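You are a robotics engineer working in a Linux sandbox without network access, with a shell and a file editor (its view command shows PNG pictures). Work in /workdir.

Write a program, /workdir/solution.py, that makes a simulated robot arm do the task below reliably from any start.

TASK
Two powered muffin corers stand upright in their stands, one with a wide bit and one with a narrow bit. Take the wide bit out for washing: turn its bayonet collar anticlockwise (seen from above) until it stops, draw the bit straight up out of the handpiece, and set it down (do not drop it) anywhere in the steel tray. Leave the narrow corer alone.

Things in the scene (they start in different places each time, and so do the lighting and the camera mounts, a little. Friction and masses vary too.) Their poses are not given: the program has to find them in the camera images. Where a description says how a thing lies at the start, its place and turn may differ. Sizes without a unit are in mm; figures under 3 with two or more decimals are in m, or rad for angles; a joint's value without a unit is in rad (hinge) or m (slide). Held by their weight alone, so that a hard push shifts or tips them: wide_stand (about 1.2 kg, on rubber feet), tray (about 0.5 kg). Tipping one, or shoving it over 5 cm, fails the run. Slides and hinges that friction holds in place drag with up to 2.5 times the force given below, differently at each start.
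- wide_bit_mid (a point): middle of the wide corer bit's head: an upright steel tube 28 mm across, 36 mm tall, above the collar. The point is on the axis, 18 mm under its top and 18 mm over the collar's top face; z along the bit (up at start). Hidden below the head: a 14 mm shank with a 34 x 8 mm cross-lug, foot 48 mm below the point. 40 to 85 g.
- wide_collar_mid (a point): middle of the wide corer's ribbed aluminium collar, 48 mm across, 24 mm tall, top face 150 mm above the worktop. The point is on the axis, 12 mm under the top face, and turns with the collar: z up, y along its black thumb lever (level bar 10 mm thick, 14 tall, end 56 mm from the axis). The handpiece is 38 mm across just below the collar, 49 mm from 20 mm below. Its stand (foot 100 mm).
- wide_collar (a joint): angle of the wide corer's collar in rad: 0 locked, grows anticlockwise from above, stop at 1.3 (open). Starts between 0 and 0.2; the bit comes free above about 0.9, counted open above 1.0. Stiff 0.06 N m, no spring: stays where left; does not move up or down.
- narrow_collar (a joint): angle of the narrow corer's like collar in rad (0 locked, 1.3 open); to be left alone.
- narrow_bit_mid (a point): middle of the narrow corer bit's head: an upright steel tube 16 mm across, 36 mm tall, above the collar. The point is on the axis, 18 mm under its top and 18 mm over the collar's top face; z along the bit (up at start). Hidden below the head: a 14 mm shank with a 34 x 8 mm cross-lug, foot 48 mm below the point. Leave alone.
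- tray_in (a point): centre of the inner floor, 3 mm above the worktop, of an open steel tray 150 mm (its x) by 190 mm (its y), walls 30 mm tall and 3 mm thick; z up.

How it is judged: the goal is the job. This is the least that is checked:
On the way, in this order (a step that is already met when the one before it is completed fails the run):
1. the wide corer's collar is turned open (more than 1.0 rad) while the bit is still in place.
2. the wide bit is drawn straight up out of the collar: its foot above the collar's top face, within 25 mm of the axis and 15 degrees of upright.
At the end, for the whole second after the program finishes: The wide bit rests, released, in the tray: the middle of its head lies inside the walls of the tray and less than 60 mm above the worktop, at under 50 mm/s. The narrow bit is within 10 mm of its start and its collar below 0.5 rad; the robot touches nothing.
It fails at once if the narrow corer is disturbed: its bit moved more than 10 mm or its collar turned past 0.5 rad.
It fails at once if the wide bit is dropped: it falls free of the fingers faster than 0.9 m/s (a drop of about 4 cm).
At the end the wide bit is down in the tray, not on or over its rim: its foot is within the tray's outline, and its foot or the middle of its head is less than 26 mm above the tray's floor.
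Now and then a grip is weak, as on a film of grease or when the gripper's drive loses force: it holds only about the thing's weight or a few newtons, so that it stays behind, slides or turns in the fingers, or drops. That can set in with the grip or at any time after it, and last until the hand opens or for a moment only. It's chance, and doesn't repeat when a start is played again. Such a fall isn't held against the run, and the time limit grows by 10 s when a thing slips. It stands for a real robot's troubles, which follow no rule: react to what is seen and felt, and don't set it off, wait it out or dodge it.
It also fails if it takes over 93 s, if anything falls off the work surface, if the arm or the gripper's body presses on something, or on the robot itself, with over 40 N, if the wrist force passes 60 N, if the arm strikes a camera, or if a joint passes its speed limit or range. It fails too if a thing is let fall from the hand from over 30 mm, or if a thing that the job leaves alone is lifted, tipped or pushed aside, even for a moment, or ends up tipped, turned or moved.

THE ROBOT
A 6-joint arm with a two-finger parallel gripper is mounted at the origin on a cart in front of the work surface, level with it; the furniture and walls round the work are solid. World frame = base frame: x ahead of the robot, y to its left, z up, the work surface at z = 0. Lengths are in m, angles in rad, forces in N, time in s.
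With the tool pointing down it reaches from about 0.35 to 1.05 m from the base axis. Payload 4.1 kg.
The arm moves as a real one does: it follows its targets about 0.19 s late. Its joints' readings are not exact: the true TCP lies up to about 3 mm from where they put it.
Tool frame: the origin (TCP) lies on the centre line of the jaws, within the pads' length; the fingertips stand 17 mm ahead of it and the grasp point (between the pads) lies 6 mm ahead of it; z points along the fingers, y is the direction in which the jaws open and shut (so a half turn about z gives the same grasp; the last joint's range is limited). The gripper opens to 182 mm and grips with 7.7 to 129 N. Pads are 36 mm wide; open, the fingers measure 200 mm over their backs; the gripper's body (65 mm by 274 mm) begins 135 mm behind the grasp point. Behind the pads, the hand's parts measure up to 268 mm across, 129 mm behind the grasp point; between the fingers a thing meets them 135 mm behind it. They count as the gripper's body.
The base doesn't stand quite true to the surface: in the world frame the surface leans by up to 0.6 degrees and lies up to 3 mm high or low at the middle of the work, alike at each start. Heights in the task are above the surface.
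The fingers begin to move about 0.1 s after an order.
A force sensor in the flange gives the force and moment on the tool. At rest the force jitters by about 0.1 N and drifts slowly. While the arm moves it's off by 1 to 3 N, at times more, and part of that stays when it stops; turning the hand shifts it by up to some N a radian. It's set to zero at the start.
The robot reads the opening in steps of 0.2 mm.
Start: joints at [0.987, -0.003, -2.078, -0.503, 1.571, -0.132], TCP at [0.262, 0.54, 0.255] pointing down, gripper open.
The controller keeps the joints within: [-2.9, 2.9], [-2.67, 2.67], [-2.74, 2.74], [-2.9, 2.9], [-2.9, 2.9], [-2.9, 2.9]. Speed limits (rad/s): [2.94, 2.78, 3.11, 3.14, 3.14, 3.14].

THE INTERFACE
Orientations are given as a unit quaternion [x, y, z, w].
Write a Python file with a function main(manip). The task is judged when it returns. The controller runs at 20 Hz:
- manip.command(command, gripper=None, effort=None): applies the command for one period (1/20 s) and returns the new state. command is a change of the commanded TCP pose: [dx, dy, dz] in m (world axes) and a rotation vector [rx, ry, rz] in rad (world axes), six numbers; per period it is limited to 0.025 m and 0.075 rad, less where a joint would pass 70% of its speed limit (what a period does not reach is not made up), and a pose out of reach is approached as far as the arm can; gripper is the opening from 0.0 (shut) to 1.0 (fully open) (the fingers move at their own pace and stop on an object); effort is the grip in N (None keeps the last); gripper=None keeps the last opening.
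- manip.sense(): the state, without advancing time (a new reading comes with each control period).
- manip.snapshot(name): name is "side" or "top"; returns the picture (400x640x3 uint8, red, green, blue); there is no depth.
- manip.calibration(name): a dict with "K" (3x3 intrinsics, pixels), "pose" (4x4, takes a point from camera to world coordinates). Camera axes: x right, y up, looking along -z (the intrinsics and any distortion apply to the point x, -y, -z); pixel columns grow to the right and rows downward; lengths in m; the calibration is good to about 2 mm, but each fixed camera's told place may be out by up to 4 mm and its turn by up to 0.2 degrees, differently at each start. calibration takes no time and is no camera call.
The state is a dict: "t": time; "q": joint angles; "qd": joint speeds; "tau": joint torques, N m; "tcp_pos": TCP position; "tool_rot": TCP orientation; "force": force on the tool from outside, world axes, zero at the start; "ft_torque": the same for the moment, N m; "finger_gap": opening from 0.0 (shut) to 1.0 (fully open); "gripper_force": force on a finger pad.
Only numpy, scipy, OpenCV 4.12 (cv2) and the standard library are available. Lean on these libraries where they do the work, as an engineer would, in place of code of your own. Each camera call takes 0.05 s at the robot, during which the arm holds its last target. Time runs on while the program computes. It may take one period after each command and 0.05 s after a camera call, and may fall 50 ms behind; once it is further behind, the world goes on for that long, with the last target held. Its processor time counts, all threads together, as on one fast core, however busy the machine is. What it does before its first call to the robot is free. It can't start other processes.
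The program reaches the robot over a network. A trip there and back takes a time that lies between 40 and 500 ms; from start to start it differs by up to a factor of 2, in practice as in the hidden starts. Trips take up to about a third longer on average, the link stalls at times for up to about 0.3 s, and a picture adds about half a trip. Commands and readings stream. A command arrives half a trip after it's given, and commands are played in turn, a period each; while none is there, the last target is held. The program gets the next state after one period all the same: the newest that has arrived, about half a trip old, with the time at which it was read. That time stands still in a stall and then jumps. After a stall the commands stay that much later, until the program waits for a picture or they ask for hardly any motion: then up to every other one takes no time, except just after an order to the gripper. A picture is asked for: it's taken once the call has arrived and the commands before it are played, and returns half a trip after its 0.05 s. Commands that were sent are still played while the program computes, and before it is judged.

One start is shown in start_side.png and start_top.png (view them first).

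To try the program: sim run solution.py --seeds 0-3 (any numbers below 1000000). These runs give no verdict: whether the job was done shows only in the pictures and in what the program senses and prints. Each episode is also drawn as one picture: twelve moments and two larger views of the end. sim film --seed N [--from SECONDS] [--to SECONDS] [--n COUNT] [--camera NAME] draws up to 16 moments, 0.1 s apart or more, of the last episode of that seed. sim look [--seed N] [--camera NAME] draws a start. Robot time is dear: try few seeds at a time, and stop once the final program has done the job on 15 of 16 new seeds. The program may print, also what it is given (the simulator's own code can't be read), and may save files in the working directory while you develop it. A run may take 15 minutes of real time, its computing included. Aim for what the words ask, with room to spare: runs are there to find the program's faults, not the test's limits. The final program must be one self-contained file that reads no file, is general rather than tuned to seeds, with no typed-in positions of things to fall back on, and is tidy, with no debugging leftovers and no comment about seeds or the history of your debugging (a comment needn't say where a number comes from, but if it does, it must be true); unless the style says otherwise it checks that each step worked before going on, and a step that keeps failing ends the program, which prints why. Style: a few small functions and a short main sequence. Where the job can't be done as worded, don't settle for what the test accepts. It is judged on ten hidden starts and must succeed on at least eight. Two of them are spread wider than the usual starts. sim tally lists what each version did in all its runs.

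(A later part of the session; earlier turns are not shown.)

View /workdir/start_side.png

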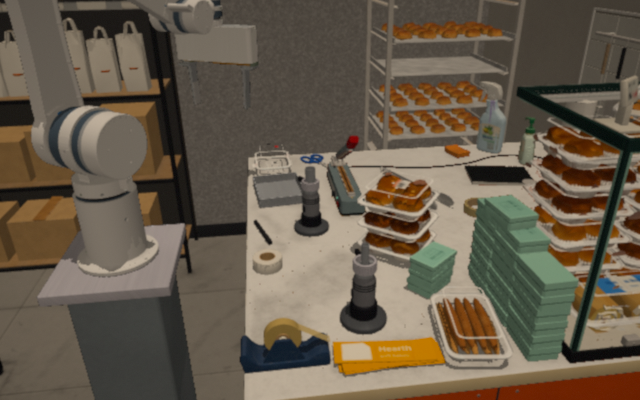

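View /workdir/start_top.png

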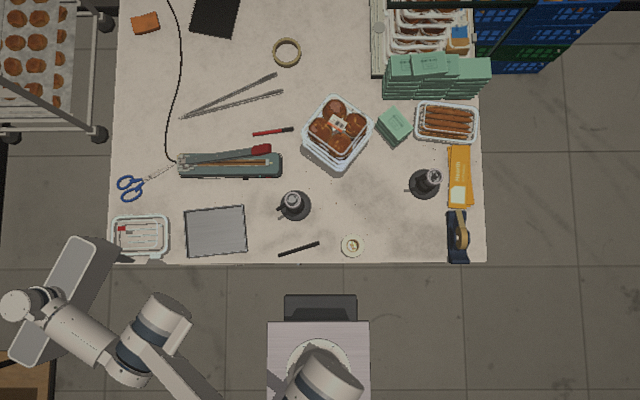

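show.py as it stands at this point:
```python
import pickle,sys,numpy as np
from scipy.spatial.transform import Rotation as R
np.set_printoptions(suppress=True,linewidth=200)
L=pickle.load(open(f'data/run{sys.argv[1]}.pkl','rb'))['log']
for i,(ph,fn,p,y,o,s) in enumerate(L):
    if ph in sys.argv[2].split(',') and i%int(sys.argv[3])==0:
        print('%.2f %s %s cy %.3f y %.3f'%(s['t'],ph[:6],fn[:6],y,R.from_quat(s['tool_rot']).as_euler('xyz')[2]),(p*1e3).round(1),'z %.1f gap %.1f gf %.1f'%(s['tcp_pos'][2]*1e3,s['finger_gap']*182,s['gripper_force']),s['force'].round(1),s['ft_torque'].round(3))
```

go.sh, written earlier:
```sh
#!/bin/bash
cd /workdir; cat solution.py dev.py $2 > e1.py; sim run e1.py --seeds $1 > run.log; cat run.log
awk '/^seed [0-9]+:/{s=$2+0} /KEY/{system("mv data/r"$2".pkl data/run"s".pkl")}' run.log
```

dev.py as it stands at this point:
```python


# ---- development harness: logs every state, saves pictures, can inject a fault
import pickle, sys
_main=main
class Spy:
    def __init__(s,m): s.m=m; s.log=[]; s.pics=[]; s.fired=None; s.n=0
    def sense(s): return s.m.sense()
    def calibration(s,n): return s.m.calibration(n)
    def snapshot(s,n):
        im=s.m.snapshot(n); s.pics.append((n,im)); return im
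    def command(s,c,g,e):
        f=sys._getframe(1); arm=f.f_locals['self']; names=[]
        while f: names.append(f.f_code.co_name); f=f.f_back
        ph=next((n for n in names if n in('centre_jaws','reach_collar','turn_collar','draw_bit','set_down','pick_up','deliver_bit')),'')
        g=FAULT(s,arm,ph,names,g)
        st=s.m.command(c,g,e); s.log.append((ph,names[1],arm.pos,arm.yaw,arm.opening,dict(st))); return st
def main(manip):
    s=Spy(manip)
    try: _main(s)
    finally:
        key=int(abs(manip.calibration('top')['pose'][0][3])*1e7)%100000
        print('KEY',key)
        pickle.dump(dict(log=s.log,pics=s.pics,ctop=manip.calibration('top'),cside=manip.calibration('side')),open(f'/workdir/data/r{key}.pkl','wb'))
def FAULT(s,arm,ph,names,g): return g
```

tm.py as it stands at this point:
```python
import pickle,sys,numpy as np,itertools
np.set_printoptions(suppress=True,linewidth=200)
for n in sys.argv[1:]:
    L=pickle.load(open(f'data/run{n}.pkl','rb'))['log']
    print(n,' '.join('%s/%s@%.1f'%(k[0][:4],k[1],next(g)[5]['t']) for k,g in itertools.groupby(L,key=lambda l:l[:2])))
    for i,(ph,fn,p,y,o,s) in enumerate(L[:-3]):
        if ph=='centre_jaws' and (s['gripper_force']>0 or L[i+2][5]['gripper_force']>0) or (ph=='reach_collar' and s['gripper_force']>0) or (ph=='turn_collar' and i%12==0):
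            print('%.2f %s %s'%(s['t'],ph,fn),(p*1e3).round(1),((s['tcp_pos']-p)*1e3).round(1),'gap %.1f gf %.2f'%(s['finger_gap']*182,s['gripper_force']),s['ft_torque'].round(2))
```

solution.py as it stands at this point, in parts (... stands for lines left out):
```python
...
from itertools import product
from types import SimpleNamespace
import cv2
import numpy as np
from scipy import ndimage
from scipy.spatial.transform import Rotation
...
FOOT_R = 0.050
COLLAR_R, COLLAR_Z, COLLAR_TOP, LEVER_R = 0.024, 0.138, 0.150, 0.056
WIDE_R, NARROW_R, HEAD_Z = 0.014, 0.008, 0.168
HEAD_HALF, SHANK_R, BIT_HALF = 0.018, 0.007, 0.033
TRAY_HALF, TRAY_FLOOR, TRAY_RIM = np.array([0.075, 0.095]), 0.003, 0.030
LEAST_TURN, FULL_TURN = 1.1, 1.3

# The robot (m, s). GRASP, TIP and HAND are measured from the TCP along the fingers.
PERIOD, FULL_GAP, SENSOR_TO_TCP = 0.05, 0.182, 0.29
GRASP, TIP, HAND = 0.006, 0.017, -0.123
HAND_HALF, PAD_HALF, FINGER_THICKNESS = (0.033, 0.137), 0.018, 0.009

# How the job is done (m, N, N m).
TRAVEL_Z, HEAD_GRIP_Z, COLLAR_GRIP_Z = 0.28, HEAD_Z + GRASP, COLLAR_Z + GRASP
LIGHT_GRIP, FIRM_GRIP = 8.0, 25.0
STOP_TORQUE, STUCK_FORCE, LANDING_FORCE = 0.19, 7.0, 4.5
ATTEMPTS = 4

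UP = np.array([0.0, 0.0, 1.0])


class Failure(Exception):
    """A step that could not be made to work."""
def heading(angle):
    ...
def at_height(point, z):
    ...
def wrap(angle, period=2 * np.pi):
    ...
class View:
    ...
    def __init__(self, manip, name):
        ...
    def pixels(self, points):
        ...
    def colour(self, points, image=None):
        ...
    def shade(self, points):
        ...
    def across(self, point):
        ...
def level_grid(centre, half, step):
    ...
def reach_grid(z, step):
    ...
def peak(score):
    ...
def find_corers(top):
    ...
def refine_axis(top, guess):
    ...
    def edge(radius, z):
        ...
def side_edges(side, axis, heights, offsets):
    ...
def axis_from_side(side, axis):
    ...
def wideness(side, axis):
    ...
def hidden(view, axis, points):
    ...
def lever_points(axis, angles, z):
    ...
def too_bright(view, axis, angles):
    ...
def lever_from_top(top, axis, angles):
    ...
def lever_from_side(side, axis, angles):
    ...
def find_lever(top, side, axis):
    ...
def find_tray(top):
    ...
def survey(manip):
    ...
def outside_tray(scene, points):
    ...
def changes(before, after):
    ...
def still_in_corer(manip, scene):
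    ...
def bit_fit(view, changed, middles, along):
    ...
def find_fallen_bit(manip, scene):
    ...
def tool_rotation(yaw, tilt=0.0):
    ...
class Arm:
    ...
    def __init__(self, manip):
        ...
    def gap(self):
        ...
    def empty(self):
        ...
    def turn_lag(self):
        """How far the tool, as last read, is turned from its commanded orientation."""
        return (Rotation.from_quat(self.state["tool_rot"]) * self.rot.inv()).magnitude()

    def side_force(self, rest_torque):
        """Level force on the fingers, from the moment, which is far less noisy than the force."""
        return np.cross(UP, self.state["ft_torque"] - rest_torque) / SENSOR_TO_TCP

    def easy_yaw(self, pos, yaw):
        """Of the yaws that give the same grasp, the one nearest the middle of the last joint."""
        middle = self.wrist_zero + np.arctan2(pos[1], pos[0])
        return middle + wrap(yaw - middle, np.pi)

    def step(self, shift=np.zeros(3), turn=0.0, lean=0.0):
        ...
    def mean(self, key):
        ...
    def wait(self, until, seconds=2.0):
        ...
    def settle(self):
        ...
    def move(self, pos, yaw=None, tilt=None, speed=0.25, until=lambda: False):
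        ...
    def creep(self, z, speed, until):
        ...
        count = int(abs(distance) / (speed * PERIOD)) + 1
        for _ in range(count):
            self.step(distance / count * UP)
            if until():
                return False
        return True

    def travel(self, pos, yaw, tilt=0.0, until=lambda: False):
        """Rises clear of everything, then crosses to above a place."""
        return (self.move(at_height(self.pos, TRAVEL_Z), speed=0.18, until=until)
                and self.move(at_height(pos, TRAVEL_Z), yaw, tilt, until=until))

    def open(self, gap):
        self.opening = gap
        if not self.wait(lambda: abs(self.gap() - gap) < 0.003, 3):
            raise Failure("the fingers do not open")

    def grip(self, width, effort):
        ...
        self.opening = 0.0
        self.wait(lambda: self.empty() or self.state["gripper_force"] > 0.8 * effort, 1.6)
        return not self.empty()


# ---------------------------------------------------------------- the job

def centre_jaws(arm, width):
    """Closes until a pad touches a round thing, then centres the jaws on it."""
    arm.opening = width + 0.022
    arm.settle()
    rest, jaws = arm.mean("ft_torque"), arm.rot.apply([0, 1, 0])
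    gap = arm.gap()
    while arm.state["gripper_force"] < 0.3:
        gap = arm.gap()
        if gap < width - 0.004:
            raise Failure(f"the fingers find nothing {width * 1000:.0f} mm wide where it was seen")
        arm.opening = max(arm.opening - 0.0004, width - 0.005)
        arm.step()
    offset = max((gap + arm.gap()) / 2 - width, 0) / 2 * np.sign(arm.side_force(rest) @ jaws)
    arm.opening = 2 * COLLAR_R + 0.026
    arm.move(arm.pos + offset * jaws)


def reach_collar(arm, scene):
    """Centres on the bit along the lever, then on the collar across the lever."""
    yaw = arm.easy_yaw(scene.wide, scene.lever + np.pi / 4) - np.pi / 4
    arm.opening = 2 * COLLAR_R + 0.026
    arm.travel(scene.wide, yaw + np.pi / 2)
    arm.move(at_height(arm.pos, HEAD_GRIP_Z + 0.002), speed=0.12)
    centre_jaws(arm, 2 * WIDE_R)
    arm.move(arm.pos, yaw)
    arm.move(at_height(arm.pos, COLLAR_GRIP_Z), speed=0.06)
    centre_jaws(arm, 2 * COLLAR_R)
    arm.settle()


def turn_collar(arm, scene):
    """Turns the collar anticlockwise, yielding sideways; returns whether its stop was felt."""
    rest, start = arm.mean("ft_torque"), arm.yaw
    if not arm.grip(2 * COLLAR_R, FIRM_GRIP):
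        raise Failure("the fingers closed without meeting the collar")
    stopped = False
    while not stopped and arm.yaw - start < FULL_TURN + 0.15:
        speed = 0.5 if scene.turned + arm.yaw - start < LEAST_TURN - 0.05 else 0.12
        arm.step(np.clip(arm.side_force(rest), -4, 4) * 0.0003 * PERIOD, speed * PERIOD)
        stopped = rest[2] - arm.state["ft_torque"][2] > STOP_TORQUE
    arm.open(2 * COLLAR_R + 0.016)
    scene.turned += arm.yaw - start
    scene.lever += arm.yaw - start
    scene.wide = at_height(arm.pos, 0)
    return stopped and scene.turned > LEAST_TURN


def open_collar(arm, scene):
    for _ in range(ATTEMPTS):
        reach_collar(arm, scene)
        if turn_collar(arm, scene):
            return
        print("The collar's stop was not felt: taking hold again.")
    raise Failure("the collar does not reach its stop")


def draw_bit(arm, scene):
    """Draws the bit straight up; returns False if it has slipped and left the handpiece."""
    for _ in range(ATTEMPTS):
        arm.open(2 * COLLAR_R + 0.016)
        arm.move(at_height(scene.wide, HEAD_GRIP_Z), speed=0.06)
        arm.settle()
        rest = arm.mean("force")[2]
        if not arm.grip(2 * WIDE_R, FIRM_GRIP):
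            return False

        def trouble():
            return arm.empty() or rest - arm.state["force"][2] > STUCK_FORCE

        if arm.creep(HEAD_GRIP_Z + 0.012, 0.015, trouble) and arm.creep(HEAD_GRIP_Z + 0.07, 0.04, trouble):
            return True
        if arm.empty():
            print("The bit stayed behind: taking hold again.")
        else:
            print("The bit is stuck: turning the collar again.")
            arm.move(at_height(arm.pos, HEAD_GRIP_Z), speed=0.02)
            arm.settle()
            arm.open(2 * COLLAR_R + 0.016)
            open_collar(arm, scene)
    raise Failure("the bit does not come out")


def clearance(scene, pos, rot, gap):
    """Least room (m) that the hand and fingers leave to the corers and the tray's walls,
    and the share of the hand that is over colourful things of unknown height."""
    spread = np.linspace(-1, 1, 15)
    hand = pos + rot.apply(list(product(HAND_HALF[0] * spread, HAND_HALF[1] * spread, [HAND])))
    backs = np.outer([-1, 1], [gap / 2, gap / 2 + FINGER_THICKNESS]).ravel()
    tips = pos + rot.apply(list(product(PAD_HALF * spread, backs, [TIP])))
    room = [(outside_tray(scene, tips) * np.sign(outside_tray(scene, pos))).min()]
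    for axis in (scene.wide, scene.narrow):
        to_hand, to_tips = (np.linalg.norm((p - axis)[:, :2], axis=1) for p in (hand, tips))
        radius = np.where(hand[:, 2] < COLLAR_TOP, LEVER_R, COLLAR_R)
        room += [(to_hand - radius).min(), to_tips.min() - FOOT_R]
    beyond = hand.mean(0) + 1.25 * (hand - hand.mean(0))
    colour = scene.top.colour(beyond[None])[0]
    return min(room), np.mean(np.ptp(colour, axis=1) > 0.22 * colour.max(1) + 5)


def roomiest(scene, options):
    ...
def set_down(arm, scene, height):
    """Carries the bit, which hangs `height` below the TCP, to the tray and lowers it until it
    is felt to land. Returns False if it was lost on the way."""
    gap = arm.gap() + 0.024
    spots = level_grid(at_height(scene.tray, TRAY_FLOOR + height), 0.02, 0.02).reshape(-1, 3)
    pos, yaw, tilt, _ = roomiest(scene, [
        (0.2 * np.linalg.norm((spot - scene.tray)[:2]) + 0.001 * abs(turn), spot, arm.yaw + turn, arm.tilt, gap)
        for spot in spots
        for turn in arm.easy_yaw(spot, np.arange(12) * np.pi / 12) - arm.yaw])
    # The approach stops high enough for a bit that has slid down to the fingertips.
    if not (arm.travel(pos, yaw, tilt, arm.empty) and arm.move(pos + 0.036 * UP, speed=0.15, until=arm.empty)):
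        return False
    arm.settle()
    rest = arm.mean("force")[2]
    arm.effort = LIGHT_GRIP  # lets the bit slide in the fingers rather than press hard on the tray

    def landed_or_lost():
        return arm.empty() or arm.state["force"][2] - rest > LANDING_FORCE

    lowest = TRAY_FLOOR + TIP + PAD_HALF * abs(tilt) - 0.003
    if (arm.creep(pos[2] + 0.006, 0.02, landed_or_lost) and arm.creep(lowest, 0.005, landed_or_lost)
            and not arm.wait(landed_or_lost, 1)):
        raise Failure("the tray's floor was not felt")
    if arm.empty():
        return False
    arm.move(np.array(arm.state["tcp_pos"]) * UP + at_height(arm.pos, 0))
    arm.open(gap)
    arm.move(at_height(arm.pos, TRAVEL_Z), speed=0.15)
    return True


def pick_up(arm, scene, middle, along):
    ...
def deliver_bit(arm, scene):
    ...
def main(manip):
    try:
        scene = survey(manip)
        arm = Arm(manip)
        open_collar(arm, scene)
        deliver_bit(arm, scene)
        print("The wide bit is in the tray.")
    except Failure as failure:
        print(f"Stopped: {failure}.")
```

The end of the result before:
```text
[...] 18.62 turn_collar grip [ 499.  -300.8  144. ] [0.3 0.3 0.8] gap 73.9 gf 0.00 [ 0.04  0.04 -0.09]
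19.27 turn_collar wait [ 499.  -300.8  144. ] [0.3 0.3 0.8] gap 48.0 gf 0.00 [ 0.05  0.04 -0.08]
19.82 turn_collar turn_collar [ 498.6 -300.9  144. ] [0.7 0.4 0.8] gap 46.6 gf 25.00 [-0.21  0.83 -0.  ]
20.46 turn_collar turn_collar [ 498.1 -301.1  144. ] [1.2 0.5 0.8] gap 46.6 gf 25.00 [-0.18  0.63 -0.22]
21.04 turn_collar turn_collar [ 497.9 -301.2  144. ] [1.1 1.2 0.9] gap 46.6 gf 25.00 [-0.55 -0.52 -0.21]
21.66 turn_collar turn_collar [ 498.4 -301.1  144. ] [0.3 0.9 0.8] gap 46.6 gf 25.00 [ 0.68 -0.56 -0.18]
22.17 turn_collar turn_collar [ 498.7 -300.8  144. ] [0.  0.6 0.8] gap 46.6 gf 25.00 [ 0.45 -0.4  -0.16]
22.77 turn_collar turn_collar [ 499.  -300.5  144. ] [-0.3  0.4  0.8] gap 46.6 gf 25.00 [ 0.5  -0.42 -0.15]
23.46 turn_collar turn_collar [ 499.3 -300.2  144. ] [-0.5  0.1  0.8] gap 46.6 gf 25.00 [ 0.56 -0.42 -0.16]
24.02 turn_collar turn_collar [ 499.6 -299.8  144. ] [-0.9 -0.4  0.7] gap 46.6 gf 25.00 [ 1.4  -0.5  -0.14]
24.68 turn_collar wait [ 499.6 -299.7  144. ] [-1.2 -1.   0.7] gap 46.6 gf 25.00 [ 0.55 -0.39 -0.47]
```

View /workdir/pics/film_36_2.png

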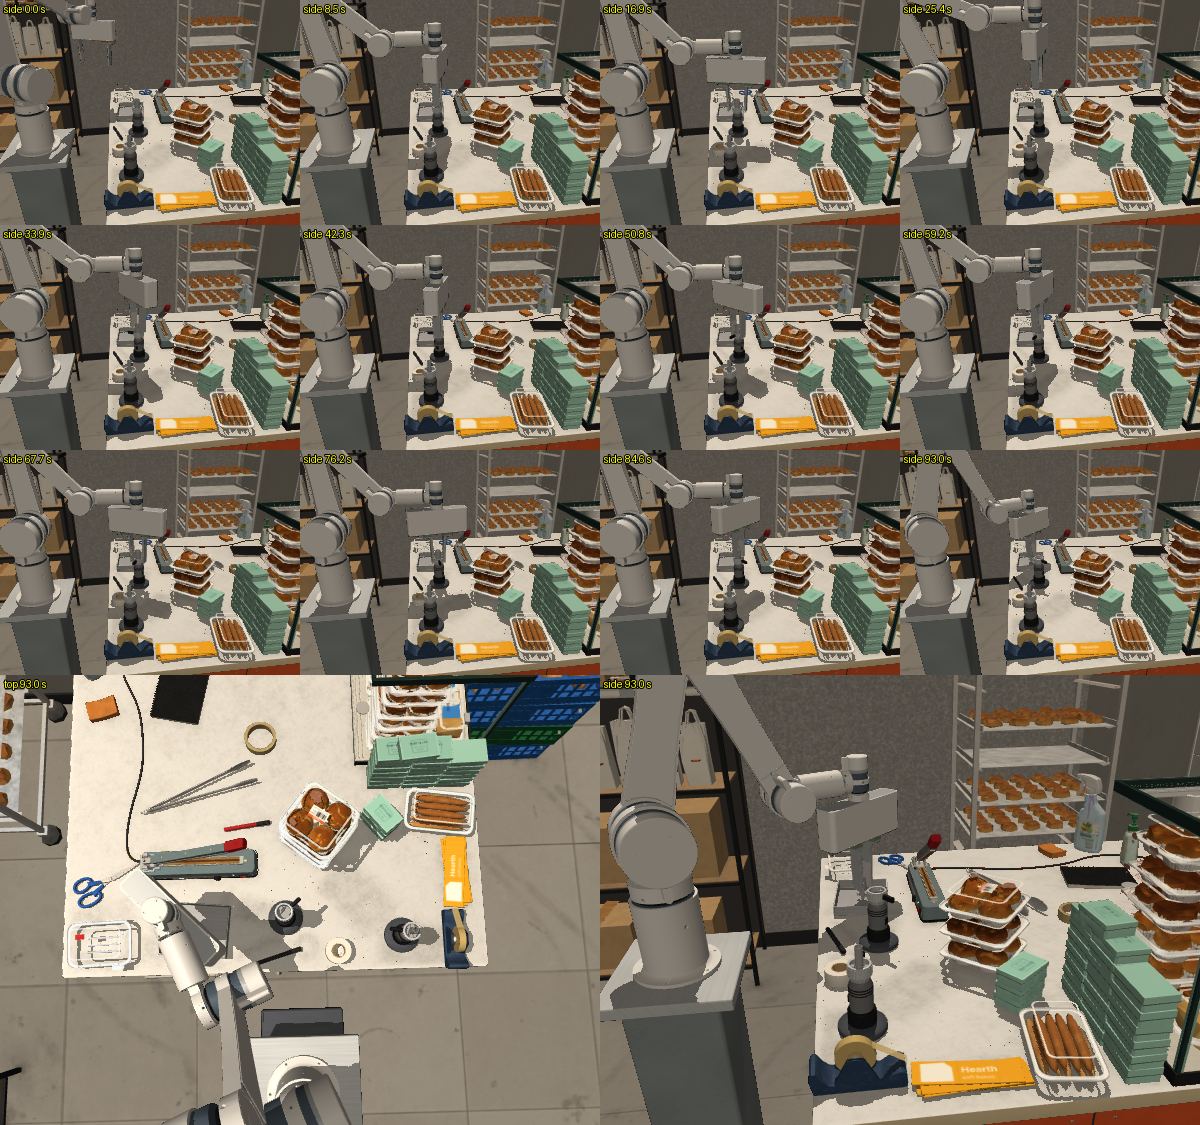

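```bash
cd /workdir; python3 - <<'E'
s=open('solution.py').read()
a=s.index('def centre_jaws'); b=s.index('def draw_bit')
s=s[:a]+'''def centre_jaws(arm, width):
    """Closes until a pad touches a round thing, then centres the jaws on it."""
    arm.opening, arm.effort = width + 0.020, LIGHT_GRIP
    arm.settle()
    if arm.state["gripper_force"] > TOUCH_FORCE:
        arm.open(width + 0.040)
    rest, jaws = arm.mean("ft_torque"), arm.rot.apply([0, 1, 0])
    gap = arm.gap()
    while arm.state["gripper_force"] < TOUCH_FORCE:
        gap = arm.gap()
        if gap < width - 0.004:
            raise Failure(f"the fingers find nothing {width * 1000:.0f} mm wide where it was seen")
        arm.opening = max(arm.opening - 0.00035, width - 0.005)
        arm.step()
    offset = max(gap - width + 0.0005, 0) / 2 * np.sign(arm.side_force(rest) @ jaws)
    arm.opening = CLEAR_GAP
    arm.move(at_height(arm.state["tcp_pos"] + offset * jaws, arm.pos[2]))


def reach_collar(arm, scene):
    """Centres on the bit along the lever, then on the collar across the lever."""
    yaw = arm.easy_yaw(scene.wide, scene.lever + 1.0) - 1.0
    arm.opening = CLEAR_GAP
    arm.travel(scene.wide, yaw + np.pi / 2)
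    arm.move(at_height(arm.pos, HEAD_GRIP_Z + 0.002), speed=0.12)
    centre_jaws(arm, 2 * WIDE_R)
    arm.move(arm.pos, yaw)
    arm.move(at_height(arm.pos, COLLAR_GRIP_Z), speed=0.06)
    centre_jaws(arm, 2 * COLLAR_R)


def turn_collar(arm, scene):
    """Turns the collar anticlockwise and returns whether its stop was felt.

    The hand yields sideways and leans on the collar, so that the stand's feet keep their hold.
    """
    arm.settle()
    rest, rest_force, start = arm.mean("ft_torque"), arm.state["force"][2], arm.yaw
    if not arm.grip(2 * COLLAR_R, COLLAR_GRIP):
        raise Failure("the fingers closed without meeting the collar")
    drags, stopped = [], False
    while not stopped and arm.yaw - start < FULL_TURN + 0.2 and arm.wrist_room() > 0.5:
        speed = 0.45 if scene.turned + arm.yaw - start < LEAST_TURN else 0.12
        press = arm.state["force"][2] - rest_force
        drift = (0.0003 * np.clip(arm.side_force(rest), -4, 4)
                 + 0.0001 * np.clip(press - SEATING_FORCE, -12, 3) * UP)
        if arm.pos[2] < COLLAR_GRIP_Z - 0.005:
            drift[2] = 0
        drag = rest[2] - arm.step(drift * PERIOD, speed * PERIOD)["ft_torque"][2]
        usual = np.median(drags[-25:-5]) if len(drags) > 10 else COLLAR_DRAG
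        stopped = drag > min(usual, COLLAR_DRAG) + STOP_TORQUE
        if arm.yaw - arm.turn_lag() > start + 0.05:
            drags.append(drag)
    arm.open(CLEAR_GAP)
    scene.turned += arm.yaw - start
    scene.lever += arm.yaw - start
    scene.wide = at_height(arm.pos, 0)
    return stopped and scene.turned > LEAST_TURN


def open_collar(arm, scene):
    reach_collar(arm, scene)
    for _ in range(ATTEMPTS):
        if turn_collar(arm, scene):
            return
        print("The collar's stop was not felt: taking hold again.")
        if arm.wrist_room() < 1.0:
            reach_collar(arm, scene)
        arm.move(at_height(arm.pos, COLLAR_GRIP_Z))
    raise Failure("the collar does not reach its stop")


'''+s[b:]
s=s.replace("2 * COLLAR_R + 0.016","CLEAR_GAP")
s=s.replace('''LIGHT_GRIP, FIRM_GRIP = 8.0, 25.0
STOP_TORQUE, STUCK_FORCE, LANDING_FORCE = 0.19, 7.0, 4.5
''','''CLEAR_GAP = 2 * COLLAR_R + 0.026
LIGHT_GRIP, COLLAR_GRIP, FIRM_GRIP = 8.0, 13.0, 25.0
TOUCH_FORCE, SEATING_FORCE, STUCK_FORCE, LANDING_FORCE = 0.3, 12.0, 8.0, 4.5
COLLAR_DRAG, STOP_TORQUE = 0.15, 0.09
''')
s=s.replace('''    def easy_yaw''','''    def wrist_room(self):
        """How far the last joint can still turn the tool anticlockwise."""
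        return self.state["q"][5] + WRIST_LIMIT

    def easy_yaw''').replace("PERIOD, FULL_GAP, SENSOR_TO_TCP = 0.05, 0.182, 0.29","PERIOD, FULL_GAP, SENSOR_TO_TCP, WRIST_LIMIT = 0.05, 0.182, 0.29, 2.9").replace("(m, s). GRASP","(m, s, rad). GRASP")
open('solution.py','w').write(s)
d=open('dev.py').read()
d=d.replace("dict(st))); return st","dict(st)))\n        if st['t']>91.5: raise Failure('HARNESS: out of time')\n        return st")
open('dev.py','w').write(d)
E
cat > plot.py <<'E'
import pickle,sys,numpy as np,cv2
from scipy.spatial.transform import Rotation as R
T=[]
for n in sys.argv[1:]:
    L=pickle.load(open(f'data/run{n}.pkl','rb'))['log']; row=[]
    for ph in('turn_collar','draw_bit','set_down'):
        l=[x[5] for x in L if x[0]==ph]; im=np.full((200,560,3),255,np.uint8)
        if l:
            g=lambda k:np.array([s[k] for s in l]); x=np.linspace(0,559,len(l)); F=g('force');M=g('ft_torque'); r=2 if ph=='turn_collar' else 12
            r=min(r,len(l)-1)
            for y in range(20,200,40): cv2.line(im,(0,y),(560,y),(120,)*3 if y==140 else (225,)*3)
            yaw=np.unwrap(R.from_quat(g('tool_rot')).as_euler('xyz')[:,2]); yaw-=yaw[0]
            for v,c in(((M[r,2]-M[:,2])*400,(0,0,255)),((F[:,2]-F[r,2])*4,(255,0,0)),(np.linalg.norm((M-M[r])[:,:2],axis=1)/.29*4,(0,160,0)),(g('finger_gap')*182,(0,0,0)),(g('gripper_force')*4,(200,0,200))):
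                cv2.polylines(im,[np.c_[x,140-v].astype(np.int32)],False,c)
            cv2.putText(im,'%s %s t %.1f-%.1f yaw %.2f zmin %.1f'%(n,ph,l[0]['t'],l[-1]['t'],yaw[-1],g('tcp_pos')[:,2].min()*1e3),(3,195),0,.5,(0,0,0))
        row.append(im)
    T.append(np.hstack(row))
cv2.imwrite('pics/plot.png',np.vstack(T))
E
./go.sh 0-3; python3 plot.py 0 1 2 3
```

View /workdir/pics/plot.png

```text
seed 0: ran (44.88 s, 0.47 s of it while the program computed)
  peaks (forces smoothed over 0.04 s; joint_speed as a share of its limit): {'wrist_N': 29.3, 'joint_speed': 0.42}
  printed:
    The collar's stop was not felt: taking hold again.
    The wide bit is in the tray.
    KEY 22051
seed 1: ran (42.69 s, 0.48 s of it while the program computed)
  peaks (forces smoothed over 0.04 s; joint_speed as a share of its limit): {'wrist_N': 19.01, 'joint_speed': 0.42}
  printed:
    The wide bit is in the tray.
    KEY 44726
seed 2: ran (66.76 s, 0.47 s of it while the program computed)
  peaks (forces smoothed over 0.04 s; joint_speed as a share of its limit): {'wrist_N': 28.1, 'joint_speed': 0.42}
  printed:
    The bit is stuck: turning the collar again.
    The wide bit is in the tray.
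    KEY 88288
seed 3: ran (46.22 s, 0.48 s of it while the program computed)
  peaks (forces smoothed over 0.04 s; joint_speed as a share of its limit): {'wrist_N': 26.69, 'joint_speed': 0.42}
  printed:
    The collar's stop was not felt: taking hold again.
    The wide bit is in the tray.
    KEY 43400
seed 0 drawn, picture: /workdir/pics/film_40_0.png
seed 1 drawn, picture: /workdir/pics/film_40_1.png
seed 2 drawn, picture: /workdir/pics/film_40_2.png
seed 3 drawn, picture: /workdir/pics/film_40_3.png
4 run
```

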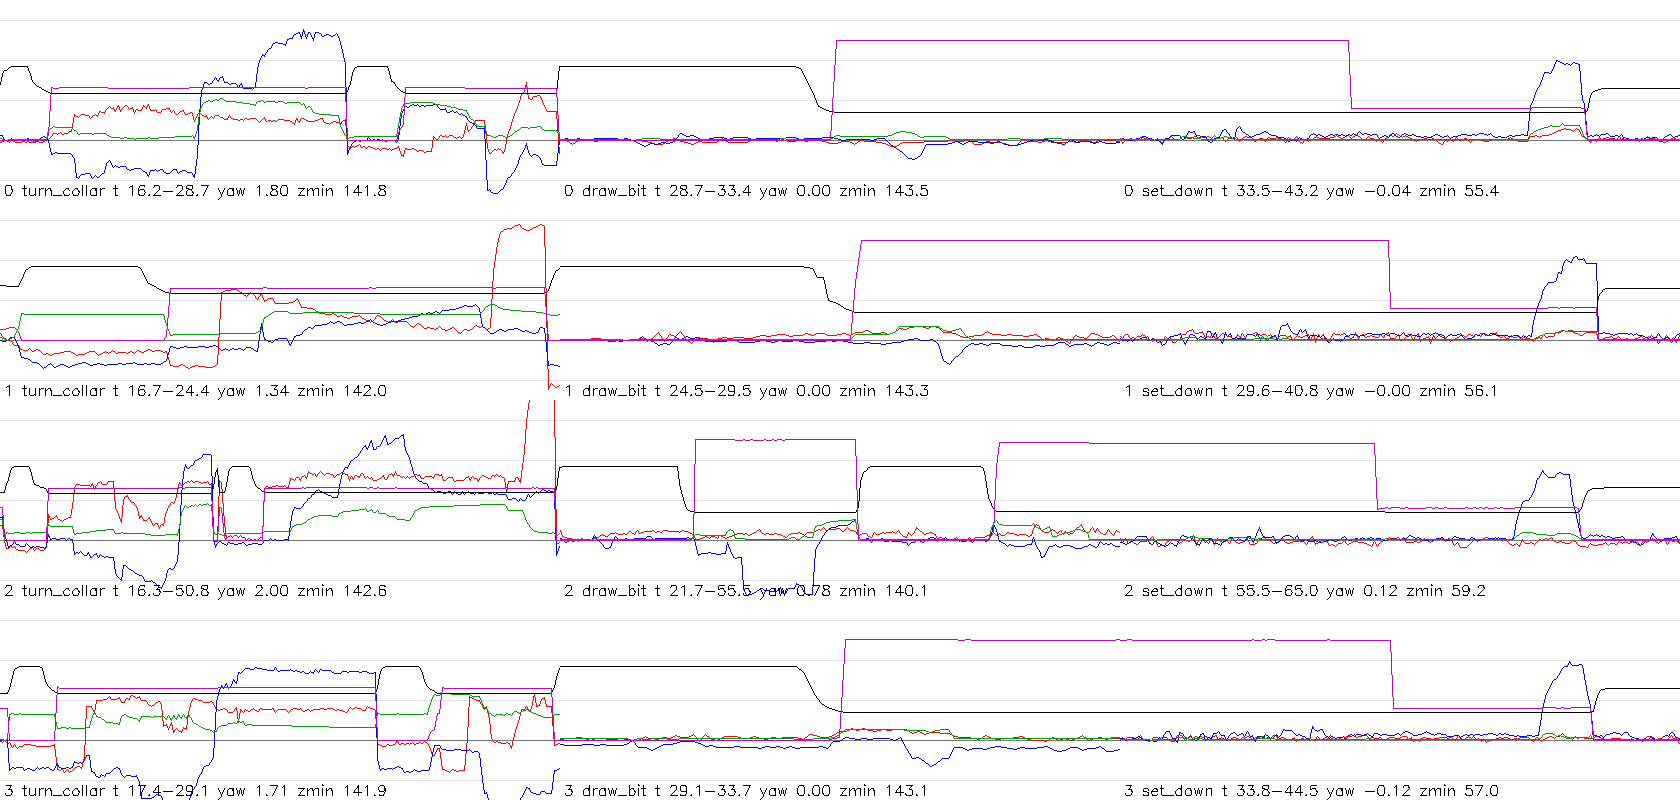

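```bash
cd /workdir; python3 show.py 2 draw_bit 2 | sed -n 26,42p; python3 - <<'E'
s=open('solution.py').read()
a=s.index('def turn_collar'); b=s.index('def clearance')
s=s[:a]+'''def turn_collar(arm, scene):
    """Turns the collar anticlockwise and returns whether its stop was felt.

    The hand yields sideways and leans on the collar: a stand that is half lifted turns too.
    """
    arm.open(CLEAR_GAP)
    arm.settle()
    rest, rest_force, start = arm.mean("ft_torque"), arm.state["force"][2], arm.yaw
    if not arm.grip(2 * COLLAR_R, COLLAR_GRIP):
        raise Failure("the fingers closed without meeting the collar")

    def press():
        return arm.state["force"][2] - rest_force

    arm.creep(COLLAR_GRIP_Z - 0.0025, 0.004, lambda: press() > SEATING_FORCE)
    arm.wait(lambda: press() > SEATING_FORCE / 2, 1.0)
    drags, stopped = [], False
    while not stopped and arm.yaw - start < FULL_TURN + 0.3 and arm.wrist_room() > 0.5:
        speed = 0.45 if scene.turned + arm.yaw - start < LEAST_TURN else 0.14
        sink = 0.0001 * max(SEATING_FORCE - press(), 0) * (arm.pos[2] > COLLAR_GRIP_Z - 0.007)
        drift = 0.0003 * np.clip(arm.side_force(rest), -4, 4) - sink * UP
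        drag = rest[2] - arm.step(drift * PERIOD, speed * PERIOD)["ft_torque"][2]
        usual = np.median(drags[-25:-5]) if len(drags) > 10 else np.inf
        stopped = drag > np.clip(usual + STOP_JUMP, *STOP_TORQUE)
        if arm.yaw - arm.turn_lag() > start + 0.05:
            drags.append(drag)
    arm.open(CLEAR_GAP)
    scene.turned += arm.yaw - start
    scene.lever += arm.yaw - start
    scene.wide = at_height(arm.state["tcp_pos"], 0)
    return stopped and scene.turned > LEAST_TURN


def open_collar(arm, scene):
    for _ in range(ATTEMPTS):
        if arm.wrist_room() < 1.0:
            reach_collar(arm, scene)
        arm.move(at_height(arm.pos, COLLAR_GRIP_Z), speed=0.06)
        if turn_collar(arm, scene):
            return
        print("The collar's stop was not felt: taking hold again.")
    raise Failure("the collar does not reach its stop")


def draw_bit(arm, scene):
    """Draws the bit straight up, after a short trial lift that shows whether it is free.

    Ends with empty fingers if the bit has slipped and is no longer in the handpiece.
    """
    for _ in range(ATTEMPTS):
        arm.open(CLEAR_GAP)
        arm.move(at_height(scene.wide, HEAD_GRIP_Z), speed=0.06)
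        arm.settle()
        rest = arm.mean("force")[2]
        if not arm.grip(2 * WIDE_R, FIRM_GRIP):
            return
        arm.move(arm.pos + 0.008 * UP, speed=0.015)
        arm.settle()
        if rest - arm.mean("force")[2] > STUCK_FORCE:
            print("The bit is not free: turning the collar again.")
            arm.move(at_height(arm.pos, HEAD_GRIP_Z), speed=0.015)
            arm.settle()
            arm.open(CLEAR_GAP)
            open_collar(arm, scene)
        elif arm.move(arm.pos + 0.06 * UP, speed=0.04, until=arm.empty) and arm.rise(arm.empty):
            return
        else:
            print("The bit stayed behind: taking hold again.")
    raise Failure("the bit does not come out")


'''+s[b:]
s=s.replace('''    def travel(self, pos, yaw, tilt=0.0, until=lambda: False):
        """Rises clear of everything, then crosses to above a place."""
        return (self.move(at_height(self.pos, TRAVEL_Z), speed=0.18, until=until)
                and self.move(at_height(pos, TRAVEL_Z), yaw, tilt, until=until))
''','''    def rise(self, until=lambda: False):
        return (self.pos[2] > TRAVEL_Z - 0.001
                or self.move(at_height(self.pos, TRAVEL_Z), speed=0.15, until=until))

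    def travel(self, pos, yaw, tilt=0.0, until=lambda: False):
        """Rises clear of everything, then crosses to above a place."""
        return self.rise(until) and self.move(at_height(pos, TRAVEL_Z), yaw, tilt, until=until)
''').replace("    arm.move(at_height(arm.pos, TRAVEL_Z), speed=0.15)\n","    arm.rise()\n")
s=s.replace("COLLAR_DRAG, STOP_TORQUE = 0.15, 0.09","STOP_JUMP, STOP_TORQUE = 0.11, (0.17, 0.24)  # rise over the collar's drag; limits to the sum").replace("0.3, 12.0, 8.0, 4.5","0.3, 14.0, 7.5, 4.5")
s=s.replace("COLLAR_Z + GRASP\n","COLLAR_Z + GRASP + 0.002\n")
s=s.replace("        arm = Arm(manip)\n","        arm = Arm(manip)\n        reach_collar(arm, scene)\n")
open('solution.py','w').write(s)
E
./go.sh 0-4; python3 plot.py 0 1 2 3 4
```

View /workdir/pics/plot.png

```text
24.19 draw_b wait cy -0.634 y -0.634 [478.6  48.5 174. ] z 174.6 gap 28.7 gf 0.3 [-2.  -0.5  0.6] [ 0.175 -0.058 -0.013]
24.29 draw_b creep cy -0.634 y -0.634 [478.6  48.5 174.7] z 174.9 gap 27.4 gf 25.0 [-1.9  0.5 -3.8] [ 0.367 -0.131 -0.   ]
24.41 draw_b creep cy -0.634 y -0.634 [478.6  48.5 176.1] z 174.9 gap 27.4 gf 25.0 [-2.   0.1 -3.3] [ 0.354 -0.067 -0.007]
24.54 draw_b creep cy -0.634 y -0.634 [478.6  48.5 177.5] z 174.9 gap 27.4 gf 25.0 [-1.9  0.4 -3.1] [ 0.351 -0.079 -0.004]
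24.59 draw_b creep cy -0.634 y -0.634 [478.6  48.5 178.9] z 174.9 gap 27.4 gf 25.0 [-1.8 -0.  -3.2] [ 0.35  -0.073 -0.007]
24.68 draw_b creep cy -0.634 y -0.634 [478.6  48.5 180.4] z 174.9 gap 27.4 gf 25.0 [-2.1  0.4 -3.5] [ 0.349 -0.074 -0.011]
24.82 draw_b creep cy -0.634 y -0.634 [478.6  48.5 181.8] z 174.9 gap 27.4 gf 25.0 [-2.   0.1 -3.2] [ 0.35  -0.079 -0.003]
24.94 draw_b creep cy -0.634 y -0.634 [478.6  48.5 183.2] z 174.9 gap 27.4 gf 25.0 [ 0.3  0.3 -2.7] [ 0.363 -0.683 -0.007]
25.05 draw_b creep cy -0.634 y -0.634 [478.6  48.5 184.6] z 175.9 gap 27.4 gf 25.0 [-2.2 -1.5 -4.6] [-0.097 -0.004 -0.014]
25.06 draw_b creep cy -0.634 y -0.634 [478.6  48.5 186. ] z 176.0 gap 27.4 gf 25.0 [-2.2 -1.2 -4.3] [-0.091  0.019 -0.015]
25.19 draw_b move cy -0.634 y -0.634 [478.6  48.5 187.7] z 177.0 gap 27.4 gf 25.0 [ -1.7  -0.6 -13.8] [ 0.05  -0.015 -0.016]
25.33 draw_b move cy -0.634 y -0.634 [478.6  48.5 186.3] z 179.1 gap 27.4 gf 25.0 [ -2.   -1.1 -13.5] [ 0.014  0.044 -0.013]
25.44 draw_b move cy -0.634 y -0.634 [478.6  48.5 183.9] z 181.3 gap 27.4 gf 25.0 [ -2.5  -0.5 -12.8] [ 0.052 -0.013 -0.022]
25.54 draw_b move cy -0.634 y -0.634 [478.6  48.5 181. ] z 183.0 gap 27.4 gf 25.0 [ -2.4  -1.1 -12.1] [ 0.038 -0.063 -0.015]
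25.64 draw_b move cy -0.634 y -0.634 [478.6  48.5 178.1] z 184.4 gap 27.4 gf 25.0 [ -2.2  -0.8 -12.5] [-0.002 -0.017 -0.016]
25.70 draw_b move cy -0.634 y -0.634 [478.6  48.5 175.6] z 185.2 gap 27.4 gf 25.0 [ -2.5  -1.1 -12.7] [ 0.008 -0.007 -0.012]
25.80 draw_b move cy -0.634 y -0.634 [478.6  48.5 174.2] z 186.9 gap 27.4 gf 25.0 [ -2.1  -0.6 -12.6] [ 0.035  0.058 -0.013]
seed 0: ran (41.58 s, 0.5 s of it while the program computed)
  peaks (forces smoothed over 0.04 s; joint_speed as a share of its limit): {'wrist_N': 20.46, 'joint_speed': 0.42}
  printed:
    The wide bit is in the tray.
    KEY 22051
seed 1: ran (45.3 s, 0.45 s of it while the program computed)
  peaks (forces smoothed over 0.04 s; joint_speed as a share of its limit): {'wrist_N': 29.93, 'joint_speed': 0.42}
  printed:
    The wide bit is in the tray.
    KEY 44726
seed 2: ran (40.78 s, 0.47 s of it while the program computed)
  peaks (forces smoothed over 0.04 s; joint_speed as a share of its limit): {'wrist_N': 22.3, 'joint_speed': 0.42}
  printed:
    The wide bit is in the tray.
    KEY 88288
seed 3: ran (43.81 s, 0.48 s of it while the program computed)
  peaks (forces smoothed over 0.04 s; joint_speed as a share of its limit): {'wrist_N': 19.07, 'joint_speed': 0.42}
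  printed:
    The wide bit is in the tray.
    KEY 43400
seed 4: ran (44.53 s, 0.46 s of it while the program computed)
  peaks (forces smoothed over 0.04 s; joint_speed as a share of its limit): {'wrist_N': 28.81, 'joint_speed': 0.42}
  printed:
    The wide bit is in the tray.
    KEY 62679
seed 0 drawn, picture: /workdir/pics/film_45_0.png
seed 1 drawn, picture: /workdir/pics/film_45_1.png
seed 2 drawn, picture: /workdir/pics/film_45_2.png
seed 3 drawn, picture: /workdir/pics/film_45_3.png
seed 4 drawn, picture: /workdir/pics/film_45_4.png
5 run
```

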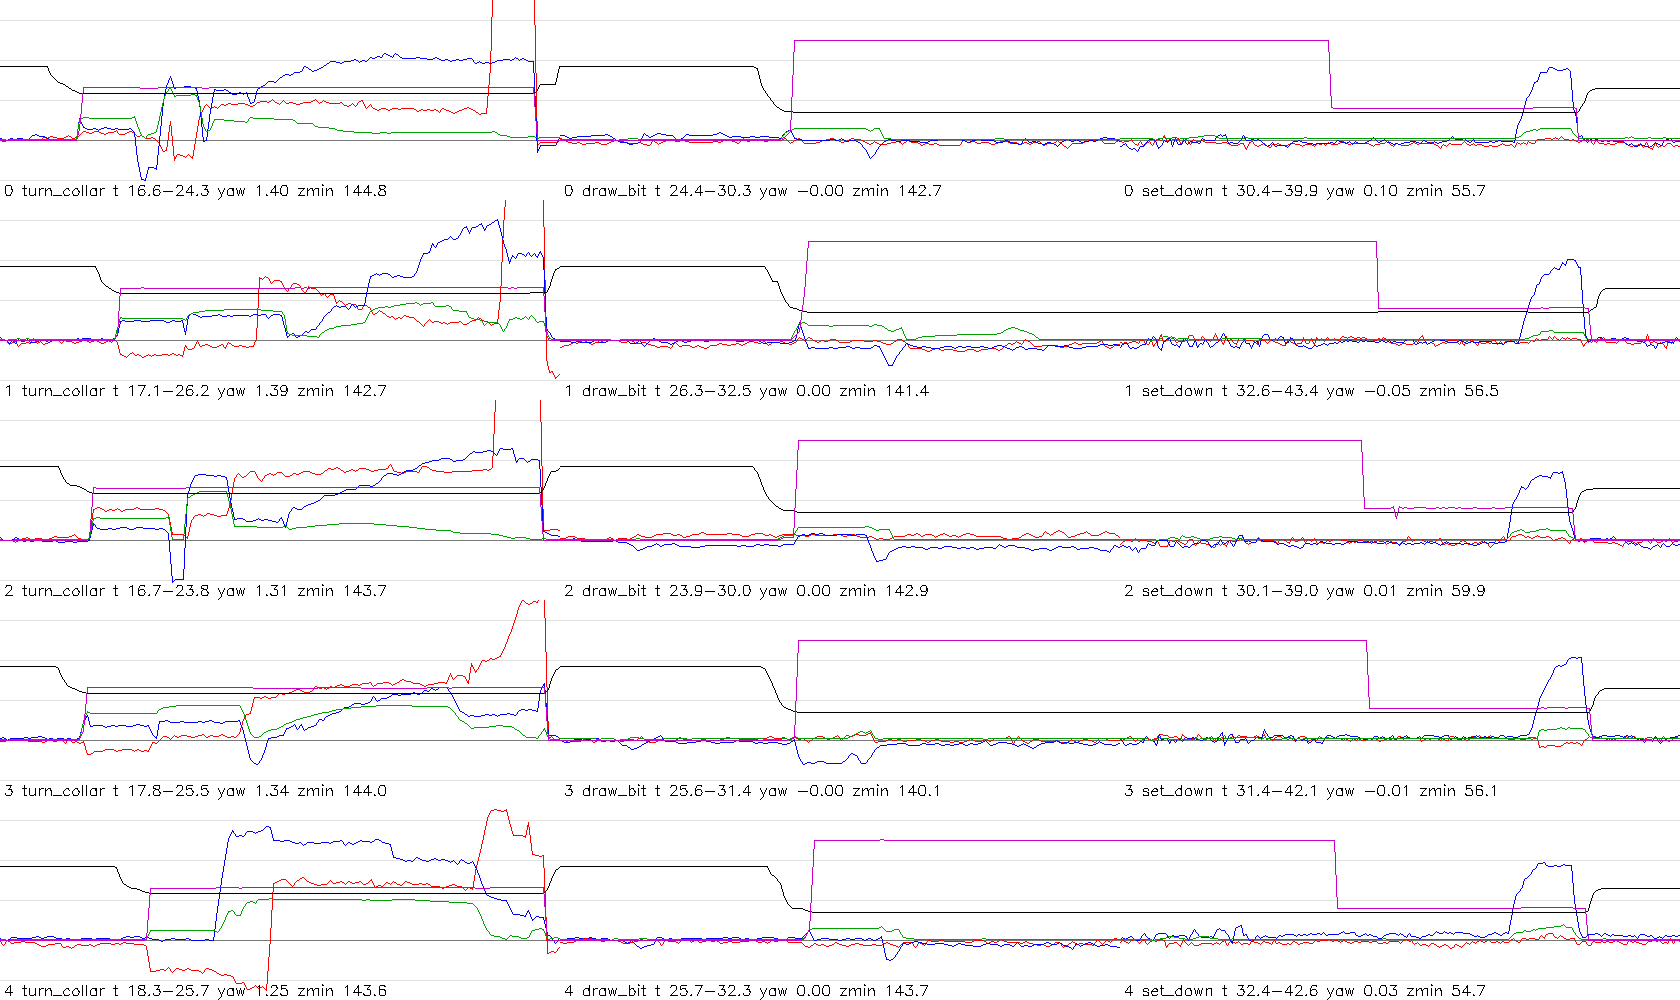

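```bash
cd /workdir; cat > ends.py <<'E'
import re,cv2,numpy as np,sys
T=[]
for n,f in re.findall(r'seed (\d+) drawn, picture: (\S+)',open(sys.argv[1] if len(sys.argv)>1 else 'run.log').read()):
    im=cv2.imread(f); a=np.hstack([im[800:1000,60:500],im[820:1020,800:1000]]); a=cv2.resize(a,None,fx=1.4,fy=1.4,interpolation=cv2.INTER_CUBIC); cv2.putText(a,n,(5,25),0,.9,(0,0,255),2); T.append(a)
if len(T)%2: T.append(T[0]*0)
cv2.imwrite('pics/ends.png',np.vstack([np.hstack(T[i:i+2]) for i in range(0,len(T),2)]))
E
python3 ends.py; cp pics/ends.png pics/ends0.png
python3 - <<'E'
s=open('solution.py').read()
s=s.replace('''    arm.open(CLEAR_GAP)
    scene.turned += arm.yaw - start
    scene.lever += arm.yaw - start
''','''    turned = arm.yaw - arm.turn_lag() - start
    arm.open(CLEAR_GAP)
    scene.turned, scene.lever = scene.turned + turned, scene.lever + turned
''')
open('solution.py','w').write(s)
E
cat > f_drop.py <<'E'
def FAULT(s,arm,ph,names,g):
    if ph=='set_down' and 'travel' in names and s.fired is None:
        s.n+=1
        if s.n>4+int(abs(s.m.calibration('top')['pose'][0][3])*1e7)%9: s.fired=len(s.log); print('HARNESS drop at',arm.pos)
    if s.fired and len(s.log)<s.fired+6: return .2
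    return g
_ffb=find_fallen_bit
def find_fallen_bit(*a):
    r=_ffb(*a); print('HARNESS found',r); return r
_rm=roomiest
def roomiest(sc,o):
    r=_rm(sc,o); print('HARNESS pose',r,clearance(sc,r[0],tool_rotation(r[1],r[2]),r[3])); return r
E
./go.sh 5-8 f_drop.py; python3 ends.py
cat > fall.py <<'E'
import pickle,sys
from solution import *
import solution
T=[]
for n in sys.argv[1:]:
    d=pickle.load(open(f'data/run{n}.pkl','rb')); P=d['pics']
    class M:
        def __init__(s,p): s.p=dict(p)
        def snapshot(s,n): return s.p[n]
        def calibration(s,n): return d['c'+n]
    sc=survey(M(P[:2]))
    for i in [i for i,p in enumerate(P) if p[0]=='top'][1:]:
        m=M(P[i:i+2]); row=[]
        try: mid,al=find_fallen_bit(m,sc)
        except Failure: mid=None
        for nm,b in(('top',(140,290,140,480)),('side',(180,330,230,420))):
            v=View(m,nm); im=v.image[...,::-1].astype(np.uint8).copy(); ch=cv2.cvtColor((changes(getattr(sc,nm),v)*255).astype(np.uint8),8)
            if mid is not None:
                for s,c in((1,(0,0,255)),(-1,(0,255,0))): cv2.circle(ch,tuple(np.rint(v.pixels(mid+s*.033*al)).astype(int).tolist()),1,c,-1)
            row+=[x[b[0]:b[1],b[2]:b[3]] for x in(im,ch)]
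        a=cv2.resize(np.hstack(row),None,fx=1.8,fy=1.8,interpolation=cv2.INTER_CUBIC); cv2.putText(a,n,(5,25),0,.9,(0,0,255),2); T.append(a)
cv2.imwrite('pics/fall.png',np.vstack(T))
E
python3 fall.py 5 6 7 8
```

View /workdir/pics/ends0.png

View /workdir/pics/fall.png

```text
seed 5: ran (67.1 s, 0.68 s of it while the program computed)
  peaks (forces smoothed over 0.04 s; joint_speed as a share of its limit): {'wrist_N': 19.43, 'joint_speed': 0.42}
  printed:
    HARNESS pose (array([0.476, 0.248, 0.057]), np.float64(-0.2617993877991493), np.float64(0.0), 0.05158375054896794) (np.float64(0.047129701980698144), np.float64(0.0))
    HARNESS drop at [ 0.4639015  -0.19932288  0.28      ]
    The bit slipped from the fingers: looking for it.
    HARNESS found (array([ 0.465, -0.078,  0.014]), array([-1.8369702e-16, -1.0000000e+00,  0.0000000e+00]))
    HARNESS pose (array([ 0.46269834, -0.0842943 ,  0.023     ]), np.float64(-1.5707963267948968), 0, 0.064) (np.float64(0.0347472458917927), np.float64(0.008888888888888889))
    HARNESS pose (array([0.476, 0.248, 0.026]), np.float64(-0.5235987755982989), np.float64(0.0), 0.05158375054896794) (np.float64(0.040954916401124246), np.float64(0.0))
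    The wide bit is in the tray.
    KEY 98794
seed 6: ran (39.38 s, 0.7 s of it while the program computed)
  peaks (forces smoothed over 0.04 s; joint_speed as a share of its limit): {'wrist_N': 30.96, 'joint_speed': 0.42}
  printed:
    HARNESS pose (array([0.432, 0.304, 0.057]), np.float64(-0.2617993877991496), np.float64(0.0), 0.05135195432586737) (np.float64(0.047165516466783144), np.float64(0.0))
    HARNESS drop at [0.48182178 0.08782296 0.28      ]
    The bit slipped from the fingers: looking for it.
    HARNESS found (array([0.464, 0.191, 0.014]), array([0.5      , 0.8660254, 0.       ]))
    Stopped: there is no room for the hand where it has to go.
    KEY 85471
seed 7: stopped at 49.74 s: the force at the wrist passed 60 N (49.74 s, 0.64 s of it while the program computed)
  peaks (forces smoothed over 0.04 s; joint_speed as a share of its limit): {'wrist_N': 61.13, 'joint_speed': 0.42}
  printed:
    HARNESS pose (array([0.452, 0.332, 0.057]), np.float64(-0.26179938779914946), np.float64(0.0), 0.05158375054896794) (np.float64(0.0534618646267294), np.float64(0.0))
    HARNESS drop at [ 0.48770621 -0.17369278  0.28      ]
    The bit slipped from the fingers: looking for it.
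    HARNESS found (array([ 0.454, -0.085,  0.014]), array([-0.70710678,  0.70710678,  0.        ]))
    HARNESS pose (array([ 0.44455408, -0.08088513,  0.02723202]), np.float64(-1.0353981633974483), 0.3, 0.064) (np.float64(0.00830778864119116), np.float64(0.0))
seed 8: ran (43.49 s, 0.67 s of it while the program computed)
  peaks (forces smoothed over 0.04 s; joint_speed as a share of its limit): {'wrist_N': 25.61, 'joint_speed': 0.41}
  printed:
    The collar's stop was not felt: taking hold again.
    HARNESS pose (array([0.436, 0.292, 0.057]), np.float64(0.26179938779914946), np.float64(0.0), 0.05135195432586737) (np.float64(0.053565149602033395), np.float64(0.0))
    HARNESS drop at [0.45673582 0.18648963 0.28      ]
    The bit slipped from the fingers: looking for it.
    HARNESS found (array([0.414, 0.301, 0.014]), array([-0.25881905, -0.96592583,  0.        ]))
    It fell into the tray.
    The wide bit is in the tray.
    KEY 88570
seed 5 drawn, picture: /workdir/pics/film_49_5.png
seed 6 drawn, picture: /workdir/pics/film_49_6.png
seed 7 drawn, picture: /workdir/pics/film_49_7.png
seed 8 drawn, picture: /workdir/pics/film_49_8.png
4 run
Traceback (most recent call last):
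  File "/workdir/fall.py", line 6, in <module>
    d=pickle.load(open(f'data/run{n}.pkl','rb')); P=d['pics']
                  ~~~~^^^^^^^^^^^^^^^^^^^^^^^^^
FileNotFoundError: [Errno 2] No such file or directory: 'data/run7.pkl'
```

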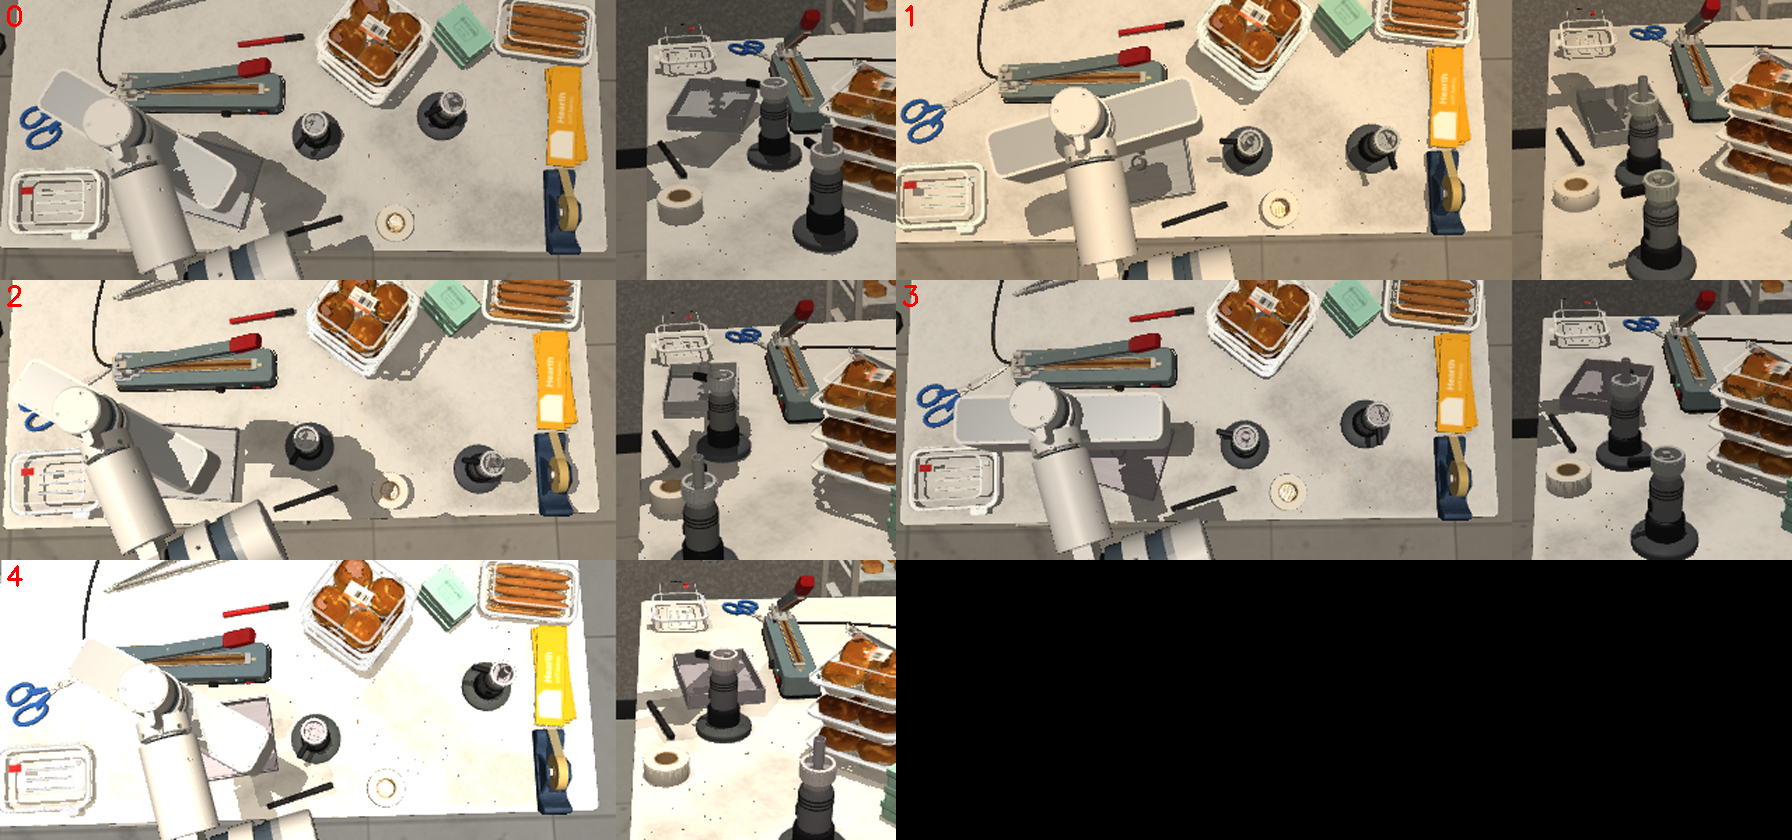

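```text
The path /workdir/pics/fall.png does not exist. Please provide a valid path.
```

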